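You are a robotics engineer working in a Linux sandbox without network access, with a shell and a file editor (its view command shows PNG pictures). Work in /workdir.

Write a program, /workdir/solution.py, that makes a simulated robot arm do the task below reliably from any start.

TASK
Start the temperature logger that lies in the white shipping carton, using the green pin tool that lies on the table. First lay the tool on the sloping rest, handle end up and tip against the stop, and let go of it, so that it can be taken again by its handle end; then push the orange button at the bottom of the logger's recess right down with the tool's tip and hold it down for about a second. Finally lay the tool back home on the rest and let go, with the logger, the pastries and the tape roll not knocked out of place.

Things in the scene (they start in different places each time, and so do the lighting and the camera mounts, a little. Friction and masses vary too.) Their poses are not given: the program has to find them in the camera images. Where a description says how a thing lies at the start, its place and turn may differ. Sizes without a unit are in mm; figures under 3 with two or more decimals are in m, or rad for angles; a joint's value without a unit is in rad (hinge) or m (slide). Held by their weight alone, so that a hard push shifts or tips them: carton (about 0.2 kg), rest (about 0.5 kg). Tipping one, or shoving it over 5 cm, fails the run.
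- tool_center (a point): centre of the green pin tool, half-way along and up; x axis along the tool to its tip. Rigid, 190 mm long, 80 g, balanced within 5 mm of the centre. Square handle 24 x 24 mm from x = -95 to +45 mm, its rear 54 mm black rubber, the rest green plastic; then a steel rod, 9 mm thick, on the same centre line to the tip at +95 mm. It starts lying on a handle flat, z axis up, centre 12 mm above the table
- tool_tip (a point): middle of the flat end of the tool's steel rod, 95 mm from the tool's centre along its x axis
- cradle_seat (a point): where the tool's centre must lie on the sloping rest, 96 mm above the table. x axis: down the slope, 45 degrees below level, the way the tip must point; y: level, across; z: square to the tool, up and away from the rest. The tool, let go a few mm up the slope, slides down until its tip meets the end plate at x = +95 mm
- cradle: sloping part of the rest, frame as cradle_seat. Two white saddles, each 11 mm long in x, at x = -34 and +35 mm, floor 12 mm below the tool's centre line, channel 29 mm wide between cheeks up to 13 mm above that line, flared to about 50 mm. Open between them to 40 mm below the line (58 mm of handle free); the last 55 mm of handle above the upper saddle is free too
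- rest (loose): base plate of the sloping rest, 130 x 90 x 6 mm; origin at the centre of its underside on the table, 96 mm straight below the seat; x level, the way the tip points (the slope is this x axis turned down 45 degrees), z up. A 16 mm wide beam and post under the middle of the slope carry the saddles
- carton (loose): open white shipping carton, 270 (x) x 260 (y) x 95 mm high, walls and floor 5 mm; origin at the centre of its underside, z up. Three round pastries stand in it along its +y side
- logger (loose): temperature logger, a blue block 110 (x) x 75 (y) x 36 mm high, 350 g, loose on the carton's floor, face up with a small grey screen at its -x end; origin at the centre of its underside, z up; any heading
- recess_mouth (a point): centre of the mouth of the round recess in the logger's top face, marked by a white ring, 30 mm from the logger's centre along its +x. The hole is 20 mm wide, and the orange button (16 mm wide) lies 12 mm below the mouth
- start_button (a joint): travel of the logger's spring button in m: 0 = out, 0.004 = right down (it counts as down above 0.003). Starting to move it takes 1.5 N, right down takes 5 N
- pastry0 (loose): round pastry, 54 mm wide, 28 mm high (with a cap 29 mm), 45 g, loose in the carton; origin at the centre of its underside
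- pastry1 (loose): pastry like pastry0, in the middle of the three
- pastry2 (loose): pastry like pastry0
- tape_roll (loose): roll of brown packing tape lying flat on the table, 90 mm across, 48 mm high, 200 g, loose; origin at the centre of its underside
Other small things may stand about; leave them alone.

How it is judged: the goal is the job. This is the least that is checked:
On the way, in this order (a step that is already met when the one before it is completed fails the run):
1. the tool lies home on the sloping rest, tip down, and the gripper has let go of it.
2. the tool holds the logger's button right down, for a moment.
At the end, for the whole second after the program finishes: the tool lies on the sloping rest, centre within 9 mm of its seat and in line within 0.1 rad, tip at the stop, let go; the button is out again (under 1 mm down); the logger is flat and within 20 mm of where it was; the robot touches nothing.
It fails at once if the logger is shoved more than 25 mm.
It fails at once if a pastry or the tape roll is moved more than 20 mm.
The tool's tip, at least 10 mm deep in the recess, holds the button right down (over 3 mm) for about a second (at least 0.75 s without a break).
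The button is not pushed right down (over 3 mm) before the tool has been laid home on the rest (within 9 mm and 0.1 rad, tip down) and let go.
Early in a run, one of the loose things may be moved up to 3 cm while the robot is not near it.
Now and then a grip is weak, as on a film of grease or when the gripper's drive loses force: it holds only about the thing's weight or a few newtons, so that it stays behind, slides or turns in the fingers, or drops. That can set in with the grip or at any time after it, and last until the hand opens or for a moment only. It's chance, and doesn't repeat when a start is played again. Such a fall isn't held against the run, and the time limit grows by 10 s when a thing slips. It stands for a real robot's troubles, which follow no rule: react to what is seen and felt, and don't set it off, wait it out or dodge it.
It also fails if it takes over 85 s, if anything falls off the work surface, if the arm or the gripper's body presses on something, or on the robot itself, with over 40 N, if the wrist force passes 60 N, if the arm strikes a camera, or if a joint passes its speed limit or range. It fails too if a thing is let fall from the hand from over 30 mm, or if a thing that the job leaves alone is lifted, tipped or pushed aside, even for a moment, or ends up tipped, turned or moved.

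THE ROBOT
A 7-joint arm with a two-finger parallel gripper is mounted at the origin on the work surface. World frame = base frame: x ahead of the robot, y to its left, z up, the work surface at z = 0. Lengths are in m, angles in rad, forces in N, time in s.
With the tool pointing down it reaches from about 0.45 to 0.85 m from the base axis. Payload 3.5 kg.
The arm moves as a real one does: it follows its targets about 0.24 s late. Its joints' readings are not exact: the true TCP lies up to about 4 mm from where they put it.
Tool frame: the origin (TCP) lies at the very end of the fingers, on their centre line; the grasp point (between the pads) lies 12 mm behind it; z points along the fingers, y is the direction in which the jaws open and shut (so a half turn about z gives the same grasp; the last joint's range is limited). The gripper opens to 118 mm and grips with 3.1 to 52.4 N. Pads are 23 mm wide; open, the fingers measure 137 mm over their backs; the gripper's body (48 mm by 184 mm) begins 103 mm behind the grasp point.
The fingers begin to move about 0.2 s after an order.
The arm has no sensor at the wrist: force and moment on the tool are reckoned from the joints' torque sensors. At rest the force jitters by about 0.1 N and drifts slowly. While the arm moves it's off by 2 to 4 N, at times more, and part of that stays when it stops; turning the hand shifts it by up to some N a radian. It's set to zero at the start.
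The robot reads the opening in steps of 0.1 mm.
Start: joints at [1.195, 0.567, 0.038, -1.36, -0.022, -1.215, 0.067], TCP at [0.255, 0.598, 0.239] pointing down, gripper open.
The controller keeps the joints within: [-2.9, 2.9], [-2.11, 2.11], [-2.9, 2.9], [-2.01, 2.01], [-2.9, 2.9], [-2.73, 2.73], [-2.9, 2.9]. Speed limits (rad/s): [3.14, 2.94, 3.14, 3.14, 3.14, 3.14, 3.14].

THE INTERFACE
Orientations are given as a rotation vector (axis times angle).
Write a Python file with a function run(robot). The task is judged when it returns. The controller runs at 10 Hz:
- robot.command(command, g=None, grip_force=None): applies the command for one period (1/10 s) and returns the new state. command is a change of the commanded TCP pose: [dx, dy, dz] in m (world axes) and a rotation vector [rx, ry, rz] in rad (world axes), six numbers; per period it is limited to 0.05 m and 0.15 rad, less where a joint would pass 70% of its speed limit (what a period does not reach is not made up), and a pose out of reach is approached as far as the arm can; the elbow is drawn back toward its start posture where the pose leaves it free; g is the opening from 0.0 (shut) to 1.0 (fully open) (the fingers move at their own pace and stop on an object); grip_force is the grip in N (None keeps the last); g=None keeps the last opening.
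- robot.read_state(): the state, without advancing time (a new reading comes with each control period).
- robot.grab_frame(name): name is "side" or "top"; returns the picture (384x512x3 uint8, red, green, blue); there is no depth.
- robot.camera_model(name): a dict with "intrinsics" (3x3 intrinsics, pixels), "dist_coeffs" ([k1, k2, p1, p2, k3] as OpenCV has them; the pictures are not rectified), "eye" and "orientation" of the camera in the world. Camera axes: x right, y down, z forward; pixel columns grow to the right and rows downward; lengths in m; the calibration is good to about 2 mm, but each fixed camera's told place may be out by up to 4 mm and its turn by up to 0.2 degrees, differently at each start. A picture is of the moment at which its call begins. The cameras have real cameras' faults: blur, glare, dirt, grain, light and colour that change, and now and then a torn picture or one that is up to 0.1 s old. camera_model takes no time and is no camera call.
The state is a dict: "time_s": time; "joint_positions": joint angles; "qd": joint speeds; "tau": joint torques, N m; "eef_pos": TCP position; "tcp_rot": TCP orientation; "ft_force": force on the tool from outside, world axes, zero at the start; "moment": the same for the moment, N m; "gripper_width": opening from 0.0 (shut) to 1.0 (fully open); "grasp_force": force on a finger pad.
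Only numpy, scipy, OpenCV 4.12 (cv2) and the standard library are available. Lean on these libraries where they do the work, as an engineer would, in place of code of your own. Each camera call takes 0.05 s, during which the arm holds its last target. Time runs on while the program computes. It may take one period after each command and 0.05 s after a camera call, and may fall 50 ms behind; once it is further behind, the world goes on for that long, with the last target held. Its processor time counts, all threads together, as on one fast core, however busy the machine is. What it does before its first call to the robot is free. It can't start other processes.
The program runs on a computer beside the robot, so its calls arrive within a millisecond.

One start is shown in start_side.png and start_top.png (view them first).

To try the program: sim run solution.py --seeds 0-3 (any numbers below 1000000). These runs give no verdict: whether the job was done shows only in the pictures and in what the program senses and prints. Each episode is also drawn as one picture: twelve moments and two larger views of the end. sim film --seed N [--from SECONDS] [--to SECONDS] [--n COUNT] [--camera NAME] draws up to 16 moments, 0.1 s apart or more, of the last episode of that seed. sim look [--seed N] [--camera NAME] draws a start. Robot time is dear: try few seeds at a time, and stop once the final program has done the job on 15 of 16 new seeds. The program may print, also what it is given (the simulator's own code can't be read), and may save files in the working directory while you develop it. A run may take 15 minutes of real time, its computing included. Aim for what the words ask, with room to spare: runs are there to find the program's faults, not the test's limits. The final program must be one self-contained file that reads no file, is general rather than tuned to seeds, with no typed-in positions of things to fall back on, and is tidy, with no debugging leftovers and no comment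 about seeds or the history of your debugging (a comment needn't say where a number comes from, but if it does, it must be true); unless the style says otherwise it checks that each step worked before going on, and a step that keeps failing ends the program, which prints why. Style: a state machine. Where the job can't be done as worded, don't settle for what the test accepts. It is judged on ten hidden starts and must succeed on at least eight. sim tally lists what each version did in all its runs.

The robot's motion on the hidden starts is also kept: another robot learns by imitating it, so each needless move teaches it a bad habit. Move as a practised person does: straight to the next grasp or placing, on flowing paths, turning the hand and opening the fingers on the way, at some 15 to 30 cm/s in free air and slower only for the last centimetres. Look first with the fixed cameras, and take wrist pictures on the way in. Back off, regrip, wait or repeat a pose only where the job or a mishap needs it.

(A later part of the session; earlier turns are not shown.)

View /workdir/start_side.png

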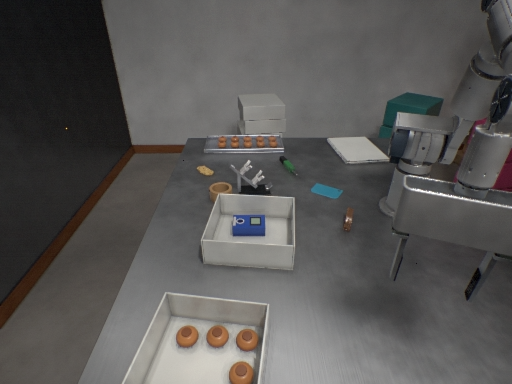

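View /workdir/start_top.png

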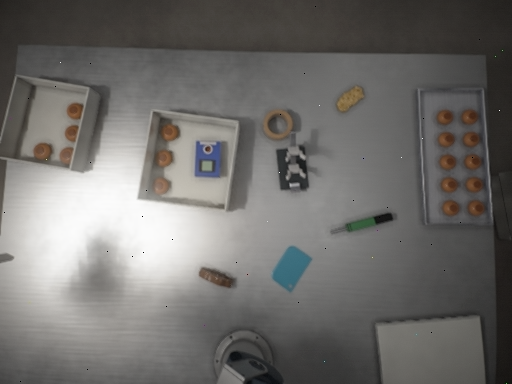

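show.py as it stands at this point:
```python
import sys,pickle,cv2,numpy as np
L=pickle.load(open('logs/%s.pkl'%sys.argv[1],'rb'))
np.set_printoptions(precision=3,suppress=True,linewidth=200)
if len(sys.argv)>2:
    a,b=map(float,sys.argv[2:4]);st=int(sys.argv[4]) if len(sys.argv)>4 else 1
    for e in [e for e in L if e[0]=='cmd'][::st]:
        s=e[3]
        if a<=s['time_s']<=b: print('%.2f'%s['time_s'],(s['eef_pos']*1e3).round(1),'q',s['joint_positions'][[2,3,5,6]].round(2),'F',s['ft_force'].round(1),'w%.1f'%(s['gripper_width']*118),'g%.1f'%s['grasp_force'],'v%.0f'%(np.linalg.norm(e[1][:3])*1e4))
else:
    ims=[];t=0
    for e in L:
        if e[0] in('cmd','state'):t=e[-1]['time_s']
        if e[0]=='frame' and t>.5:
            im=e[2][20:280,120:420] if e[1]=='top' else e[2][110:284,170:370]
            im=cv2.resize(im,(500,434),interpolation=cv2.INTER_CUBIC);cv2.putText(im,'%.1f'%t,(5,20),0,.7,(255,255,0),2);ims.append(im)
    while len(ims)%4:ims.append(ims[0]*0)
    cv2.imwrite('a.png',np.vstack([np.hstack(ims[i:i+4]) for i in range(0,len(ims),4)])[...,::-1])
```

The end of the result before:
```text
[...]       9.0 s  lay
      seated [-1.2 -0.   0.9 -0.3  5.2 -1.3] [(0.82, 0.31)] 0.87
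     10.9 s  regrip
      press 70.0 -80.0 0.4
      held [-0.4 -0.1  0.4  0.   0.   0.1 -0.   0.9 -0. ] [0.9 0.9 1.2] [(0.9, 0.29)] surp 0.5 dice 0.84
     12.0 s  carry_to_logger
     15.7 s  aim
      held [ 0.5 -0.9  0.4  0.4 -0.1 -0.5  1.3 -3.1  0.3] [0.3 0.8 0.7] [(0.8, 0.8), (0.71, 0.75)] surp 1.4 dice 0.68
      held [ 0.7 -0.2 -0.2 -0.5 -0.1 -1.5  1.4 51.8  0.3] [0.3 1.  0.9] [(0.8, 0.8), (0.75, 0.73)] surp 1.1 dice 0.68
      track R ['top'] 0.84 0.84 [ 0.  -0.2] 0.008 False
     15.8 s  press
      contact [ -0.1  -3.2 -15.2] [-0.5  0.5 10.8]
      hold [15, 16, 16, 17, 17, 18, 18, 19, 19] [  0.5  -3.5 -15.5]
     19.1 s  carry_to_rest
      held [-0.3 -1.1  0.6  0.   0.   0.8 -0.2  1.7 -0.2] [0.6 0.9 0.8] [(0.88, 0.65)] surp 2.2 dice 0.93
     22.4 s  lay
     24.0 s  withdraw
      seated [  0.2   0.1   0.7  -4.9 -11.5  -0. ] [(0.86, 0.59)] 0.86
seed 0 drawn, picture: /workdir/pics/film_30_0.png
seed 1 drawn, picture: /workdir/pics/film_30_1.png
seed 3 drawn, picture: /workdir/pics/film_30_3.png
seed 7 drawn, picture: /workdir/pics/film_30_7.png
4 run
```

```bash
cd /workdir; export OPENBLAS_NUM_THREADS=1; python3 replay.py 65431 a.png >/dev/null; python3 replay.py 15106 b.png >/dev/null; python3 show.py 15106 9.6 12.2; python3 show.py 65431 16.5 18.2;
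```

View /workdir/a.png

View /workdir/b.png

```text
9.63 [473.3 -75.5 218.9] q [ 0.26 -1.82 -1.13 -0.19] F [-4.4 -0.3  0.8] w23.9 g37.1 v0
9.73 [471.2 -75.2 215.3] q [ 0.24 -1.83 -1.11 -0.19] F [-3.5  0.8  1.4] w23.9 g37.1 v0
9.83 [470.3 -75.7 214. ] q [ 0.23 -1.84 -1.11 -0.2 ] F [-4.7 -0.2  0.7] w23.9 g37.1 v0
9.93 [470.  -76.3 213.8] q [ 0.22 -1.84 -1.1  -0.2 ] F [-4.9 -0.1 -0.1] w23.9 g37.1 v0
10.20 [468.8 -74.9 212.1] q [ 0.2  -1.84 -1.1  -0.21] F [-2.1 -0.4  0.4] w23.9 g37.1 v123
10.30 [470.9 -74.6 208.6] q [ 0.19 -1.84 -1.09 -0.21] F [-3.2  0.2  0. ] w23.9 g37.1 v133
10.40 [472.7 -73.8 200. ] q [ 0.18 -1.84 -1.07 -0.21] F [-3.5 -0.6  0.7] w23.9 g37.1 v29
10.50 [473.4 -73.2 191. ] q [ 0.17 -1.85 -1.06 -0.21] F [-2.4  1.9  0.7] w23.9 g37.1 v39
10.60 [474.  -73.2 185.2] q [ 0.16 -1.85 -1.04 -0.21] F [-2.4  0.9 -1. ] w23.9 g37.1 v50
10.70 [474.2 -73.2 180.6] q [ 0.16 -1.85 -1.03 -0.21] F [-3.7  0.3 -0.3] w23.9 g37.1 v50
10.80 [474.  -73.2 175.9] q [ 0.15 -1.86 -1.02 -0.21] F [-2.6 -0.4  1.2] w23.9 g37.1 v50
10.90 [473.5 -73.3 171. ] q [ 0.14 -1.86 -1.01 -0.21] F [-2.5  0.3  0.5] w23.9 g37.1 v50
11.00 [472.9 -73.9 166.1] q [ 0.13 -1.87 -1.   -0.21] F [-2.9 -0.9  1.3] w23.9 g37.0 v50
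11.10 [472.3 -74.  161.1] q [ 0.12 -1.87 -0.98 -0.22] F [-4.  -0.3  0.2] w23.9 g37.0 v49
11.20 [471.1 -74.1 156.2] q [ 0.11 -1.88 -0.97 -0.22] F [-5.2 -2.5  1.6] w23.9 g37.1 v33
11.30 [471.4 -73.8 151.6] q [ 0.1  -1.88 -0.96 -0.22] F [-2.8 -2.1 -0. ] w23.9 g37.0 v9
11.40 [470.6 -73.8 148.5] q [ 0.1  -1.89 -0.95 -0.23] F [-2.9 -0.7  1.6] w23.9 g37.0 v0
11.50 [470.4 -73.9 147. ] q [ 0.09 -1.89 -0.95 -0.23] F [-2.5 -1.4  1.7] w23.9 g37.0 v0
11.60 [470.2 -73.9 146.3] q [ 0.08 -1.89 -0.95 -0.23] F [-2.6 -0.9  1.1] w23.9 g37.0 v0
11.70 [469.7 -73.6 145.8] q [ 0.08 -1.89 -0.94 -0.23] F [-3.1 -0.8  0.7] w38.2 g0.0 v0
11.80 [469.1 -73.6 145.4] q [ 0.07 -1.89 -0.94 -0.24] F [-3.5 -0.7 -0. ] w50.2 g0.0 v0
12.20 [468.6 -73.8 145. ] q [ 0.06 -1.89 -0.94 -0.24] F [-3.  -0.6  0.2] w52.0 g0.0 v0
16.56 [538.  215.  194.6] q [-0.01 -1.63 -1.03  0.37] F [ 6.4 -4.7 -0.7] w23.7 g37.9 v20
16.66 [538.3 214.7 192.9] q [-0.01 -1.63 -1.02  0.37] F [ 5.  -4.2 -0.9] w23.7 g37.9 v20
16.76 [538.5 214.5 191. ] q [-0.01 -1.63 -1.02  0.37] F [ 5.1 -4.2 -1.4] w23.7 g37.9 v20
16.86 [538.3 214.7 188.9] q [-0.01 -1.63 -1.01  0.37] F [ 5.9 -4.7 -0.5] w23.7 g37.9 v20
16.96 [538.4 214.6 186.9] q [-0.01 -1.64 -1.01  0.37] F [ 5.4 -6.9 -1. ] w23.7 g37.9 v20
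17.06 [538.4 214.5 184.9] q [-0.01 -1.64 -1.    0.37] F [ 6.1 -4.9  0.7] w23.7 g37.9 v19
17.16 [538.4 214.3 182.9] q [-0.01 -1.64 -1.    0.37] F [ 5.3 -5.3  0.1] w23.7 g37.9 v11
17.26 [538.6 214.2 181.3] q [-0.02 -1.64 -1.    0.37] F [ 5.  -5.7  1.3] w23.7 g37.9 v7
17.36 [538.6 214.1 180.2] q [-0.02 -1.64 -0.99  0.37] F [ 5.  -6.   2.4] w23.7 g37.9 v10
17.46 [538.6 214.3 179.3] q [-0.02 -1.64 -0.99  0.37] F [ 4.6 -7.9  3.1] w23.7 g37.9 v10
17.56 [538.5 214.4 178.3] q [-0.02 -1.64 -0.99  0.37] F [ 4.2 -8.1  2.4] w23.7 g37.9 v10
17.66 [538.9 214.5 177.8] q [-0.02 -1.64 -0.99  0.37] F [ 3.4 -7.9 10. ] w23.7 g37.9 v10
17.76 [539.3 214.5 177.6] q [-0.02 -1.64 -0.99  0.37] F [ 2.8 -6.2 14.3] w23.7 g37.9 v33
17.86 [539.3 214.5 177.6] q [-0.02 -1.64 -0.99  0.37] F [ 2.8 -5.8 13.7] w23.7 g37.9 v1
17.96 [539.3 214.5 177.6] q [-0.02 -1.64 -0.99  0.37] F [ 3.  -6.  13.6] w23.7 g37.9 v1
18.06 [539.2 214.6 177.6] q [-0.02 -1.64 -0.99  0.37] F [ 3.5 -5.9 14.1] w23.7 g37.9 v1
18.16 [539.2 214.5 177.6] q [-0.02 -1.64 -0.99  0.37] F [ 3.8 -5.6 13.7] w23.7 g37.9 v1
```

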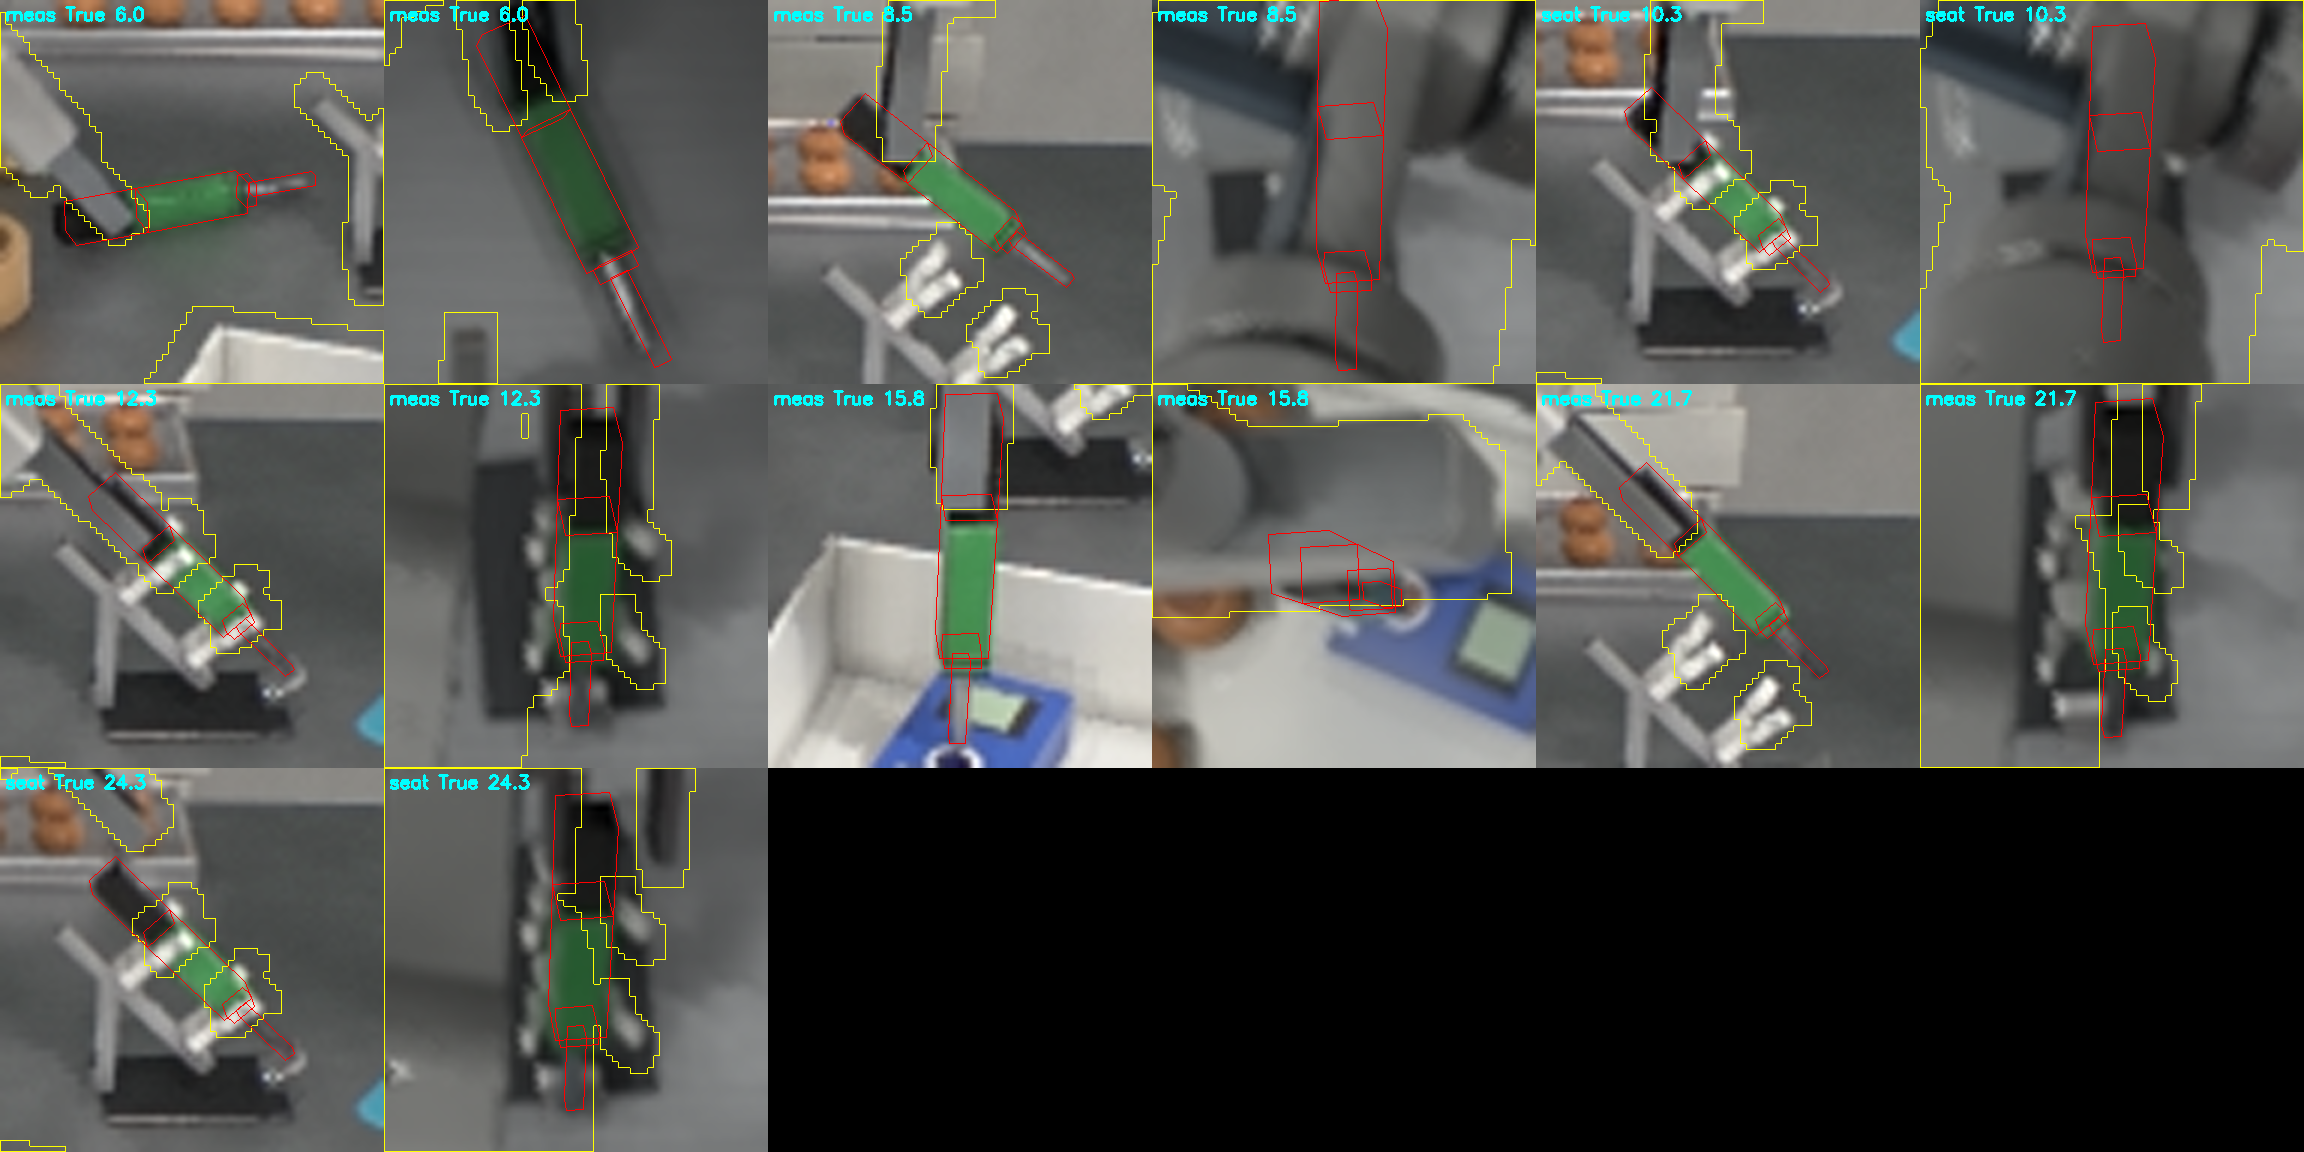

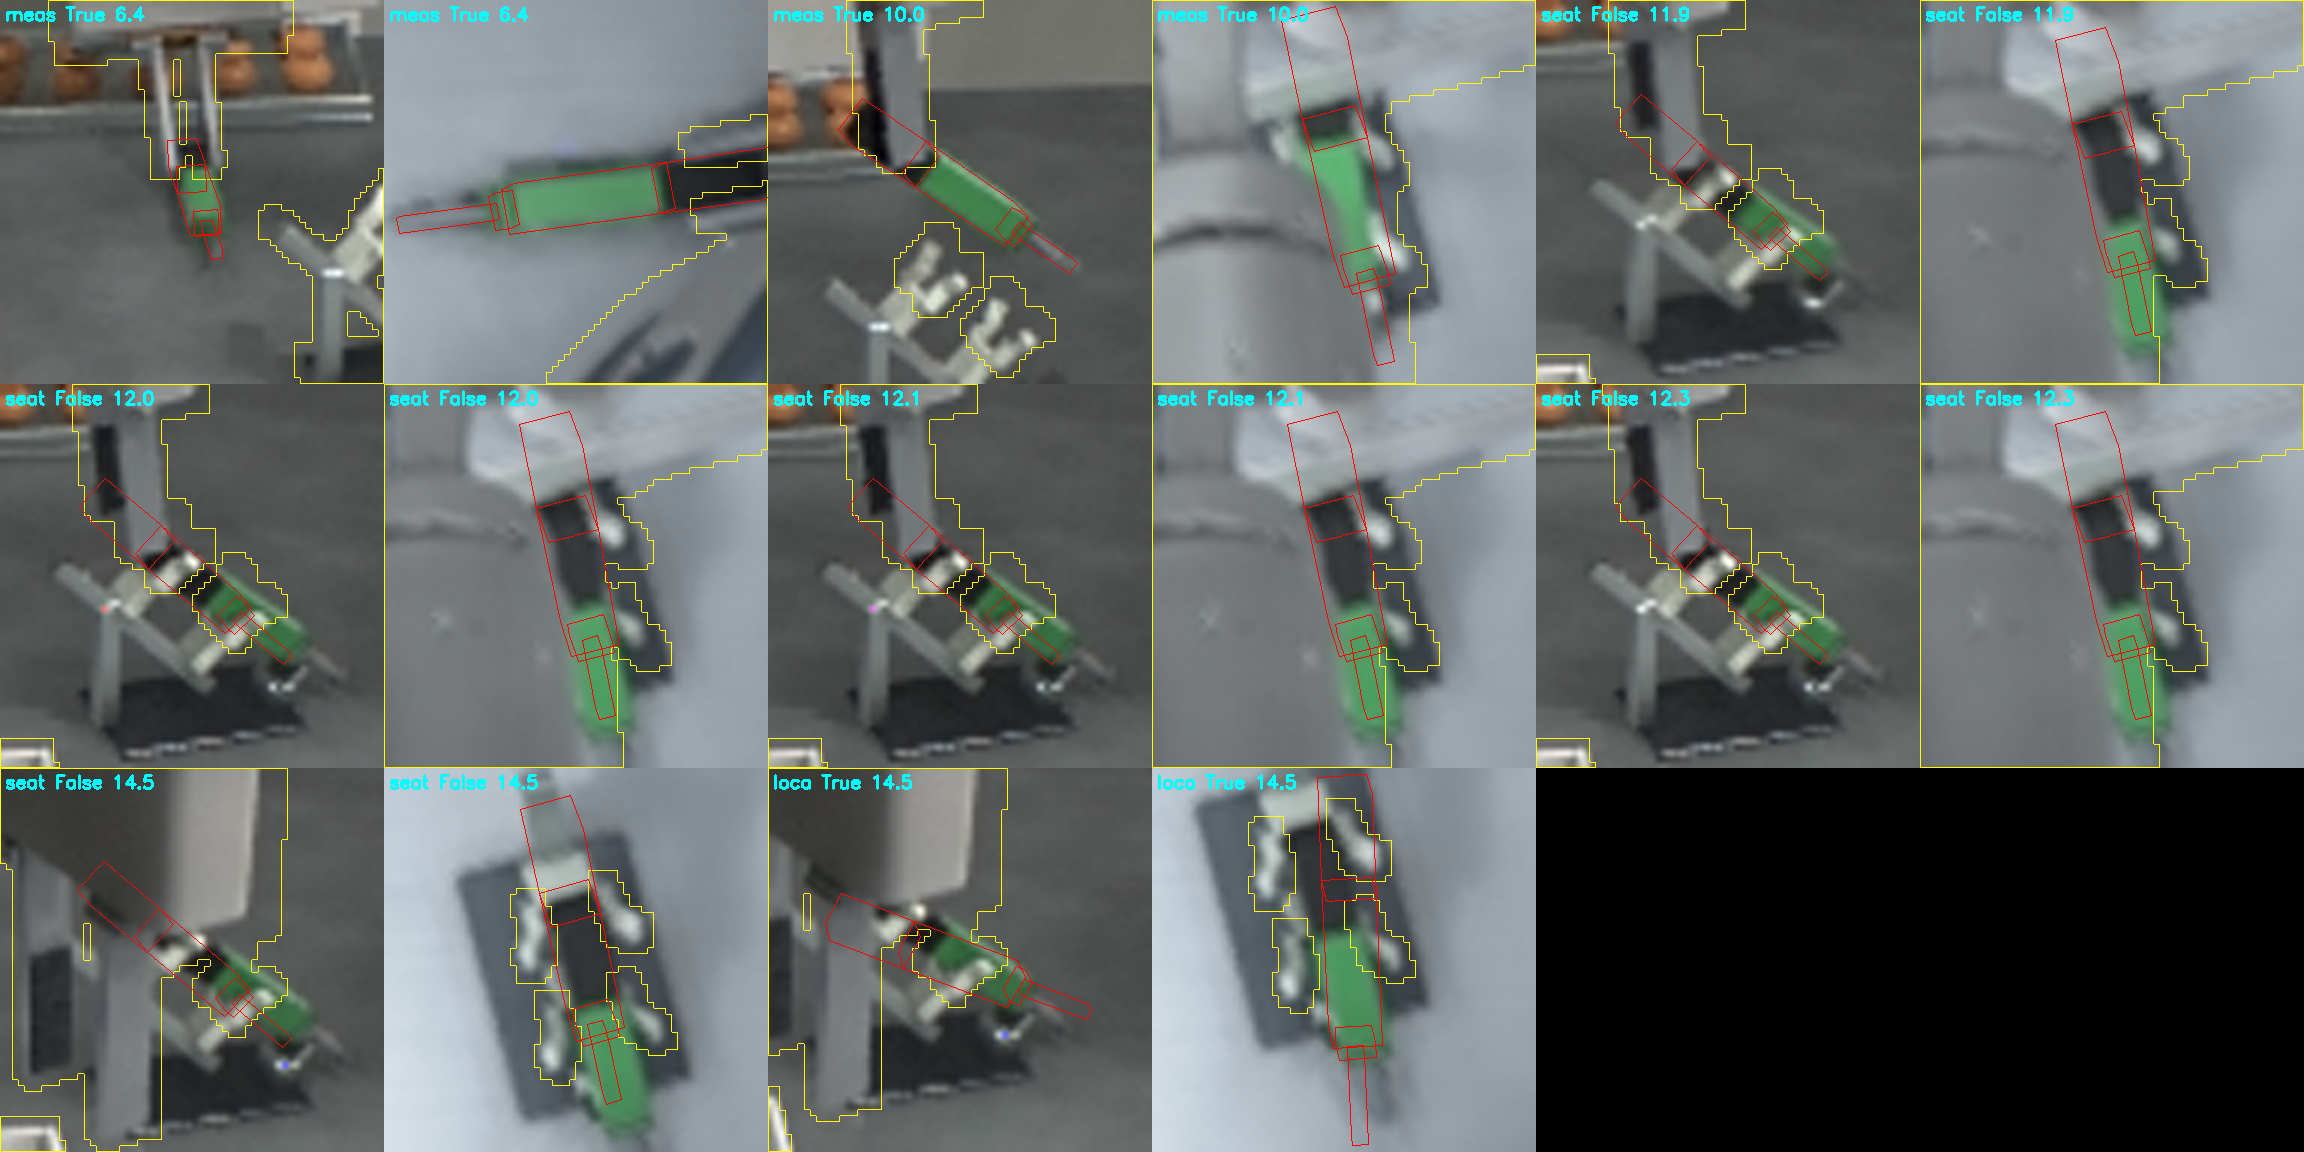

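```bash
cd /workdir; export OPENBLAS_NUM_THREADS=1; cat > aimchk.py <<'E'
import sys,io,contextlib
ids=sys.argv[1:];out=[]
src=open('replay.py').read().split("ims=[]")[0]
for i in ids:
    sys.argv=['',i];G={};exec(src,G);globals().update({k:v for k,v in G.items() if k not in('out','ids','i','src','G')})
    rec={}
    o=Job.press if not hasattr(Job,'_p') else Job._p;Job._p=o
    def press(self):
        s=self.scene;rec.update(s=s,p=self.pictures,T=s.held,m=s.masks(self.pictures,TOOL,s.held),sh=s.side.shift)
        r=o(self);rec['d']=(apply(s.held,TIP)-s.mouth)*1e3;raise End
    Job.press=press
    with contextlib.redirect_stdout(io.StringIO()):
        try: run(R())
        except End: pass
    if 'd' not in rec: continue
    s,T=rec['s'],rec['T'];V=View(s.side,rec['p']['side'],TOOL,T,rec['m']['side'])
    f=lambda x:moved(T,(x[0],0,x[1]))
    r=[]
    for z0 in (-.004,0,.004):
        x,c=fit([V],lambda x:f(x+[0,z0]),[.001,.001],rounds=20);r.append((x+[0,z0])*1e3)
    print(i,'end',rec['d'].round(1),'free',np.round(r,1).tolist(),np.sqrt(np.diag(c)*1e6).round(1))
    V.compare(T);a=np.hstack([V.pixels,V.draw(T,V.colours,V.background)]).clip(0,255).astype('uint8')
    a=cv2.resize(a,None,fx=11,fy=11,interpolation=cv2.INTER_NEAREST);out.append(np.pad(a,((0,900-len(a)),(0,0),(0,0))))
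cv2.imwrite('a.png',np.hstack(out[:4])[...,::-1])
E
python3 aimchk.py 65431 44492 88097 11867
```

View /workdir/a.png

```text
65431 end [  1.7  -0.2 -11.9] free [[-0.3, -1.5], [-0.1, -0.8], [-0.3, -1.5]] [0.3 0.7]
44492 end [  1.5   0.1 -12.4] free [[-0.4, -0.1], [0.1, 0.1], [-0.3, 0.1]] [0.4 0.9]
88097 end [  0.5  -3.5 -15.5] free [[0.0, -0.7], [0.1, 0.2], [0.1, 0.4]] [0.3 0.8]
11867 end [  2.1  -0.7 -15. ] free [[0.5, -1.3], [0.7, -1.1], [0.8, -1.0]] [0.4 1. ]
```

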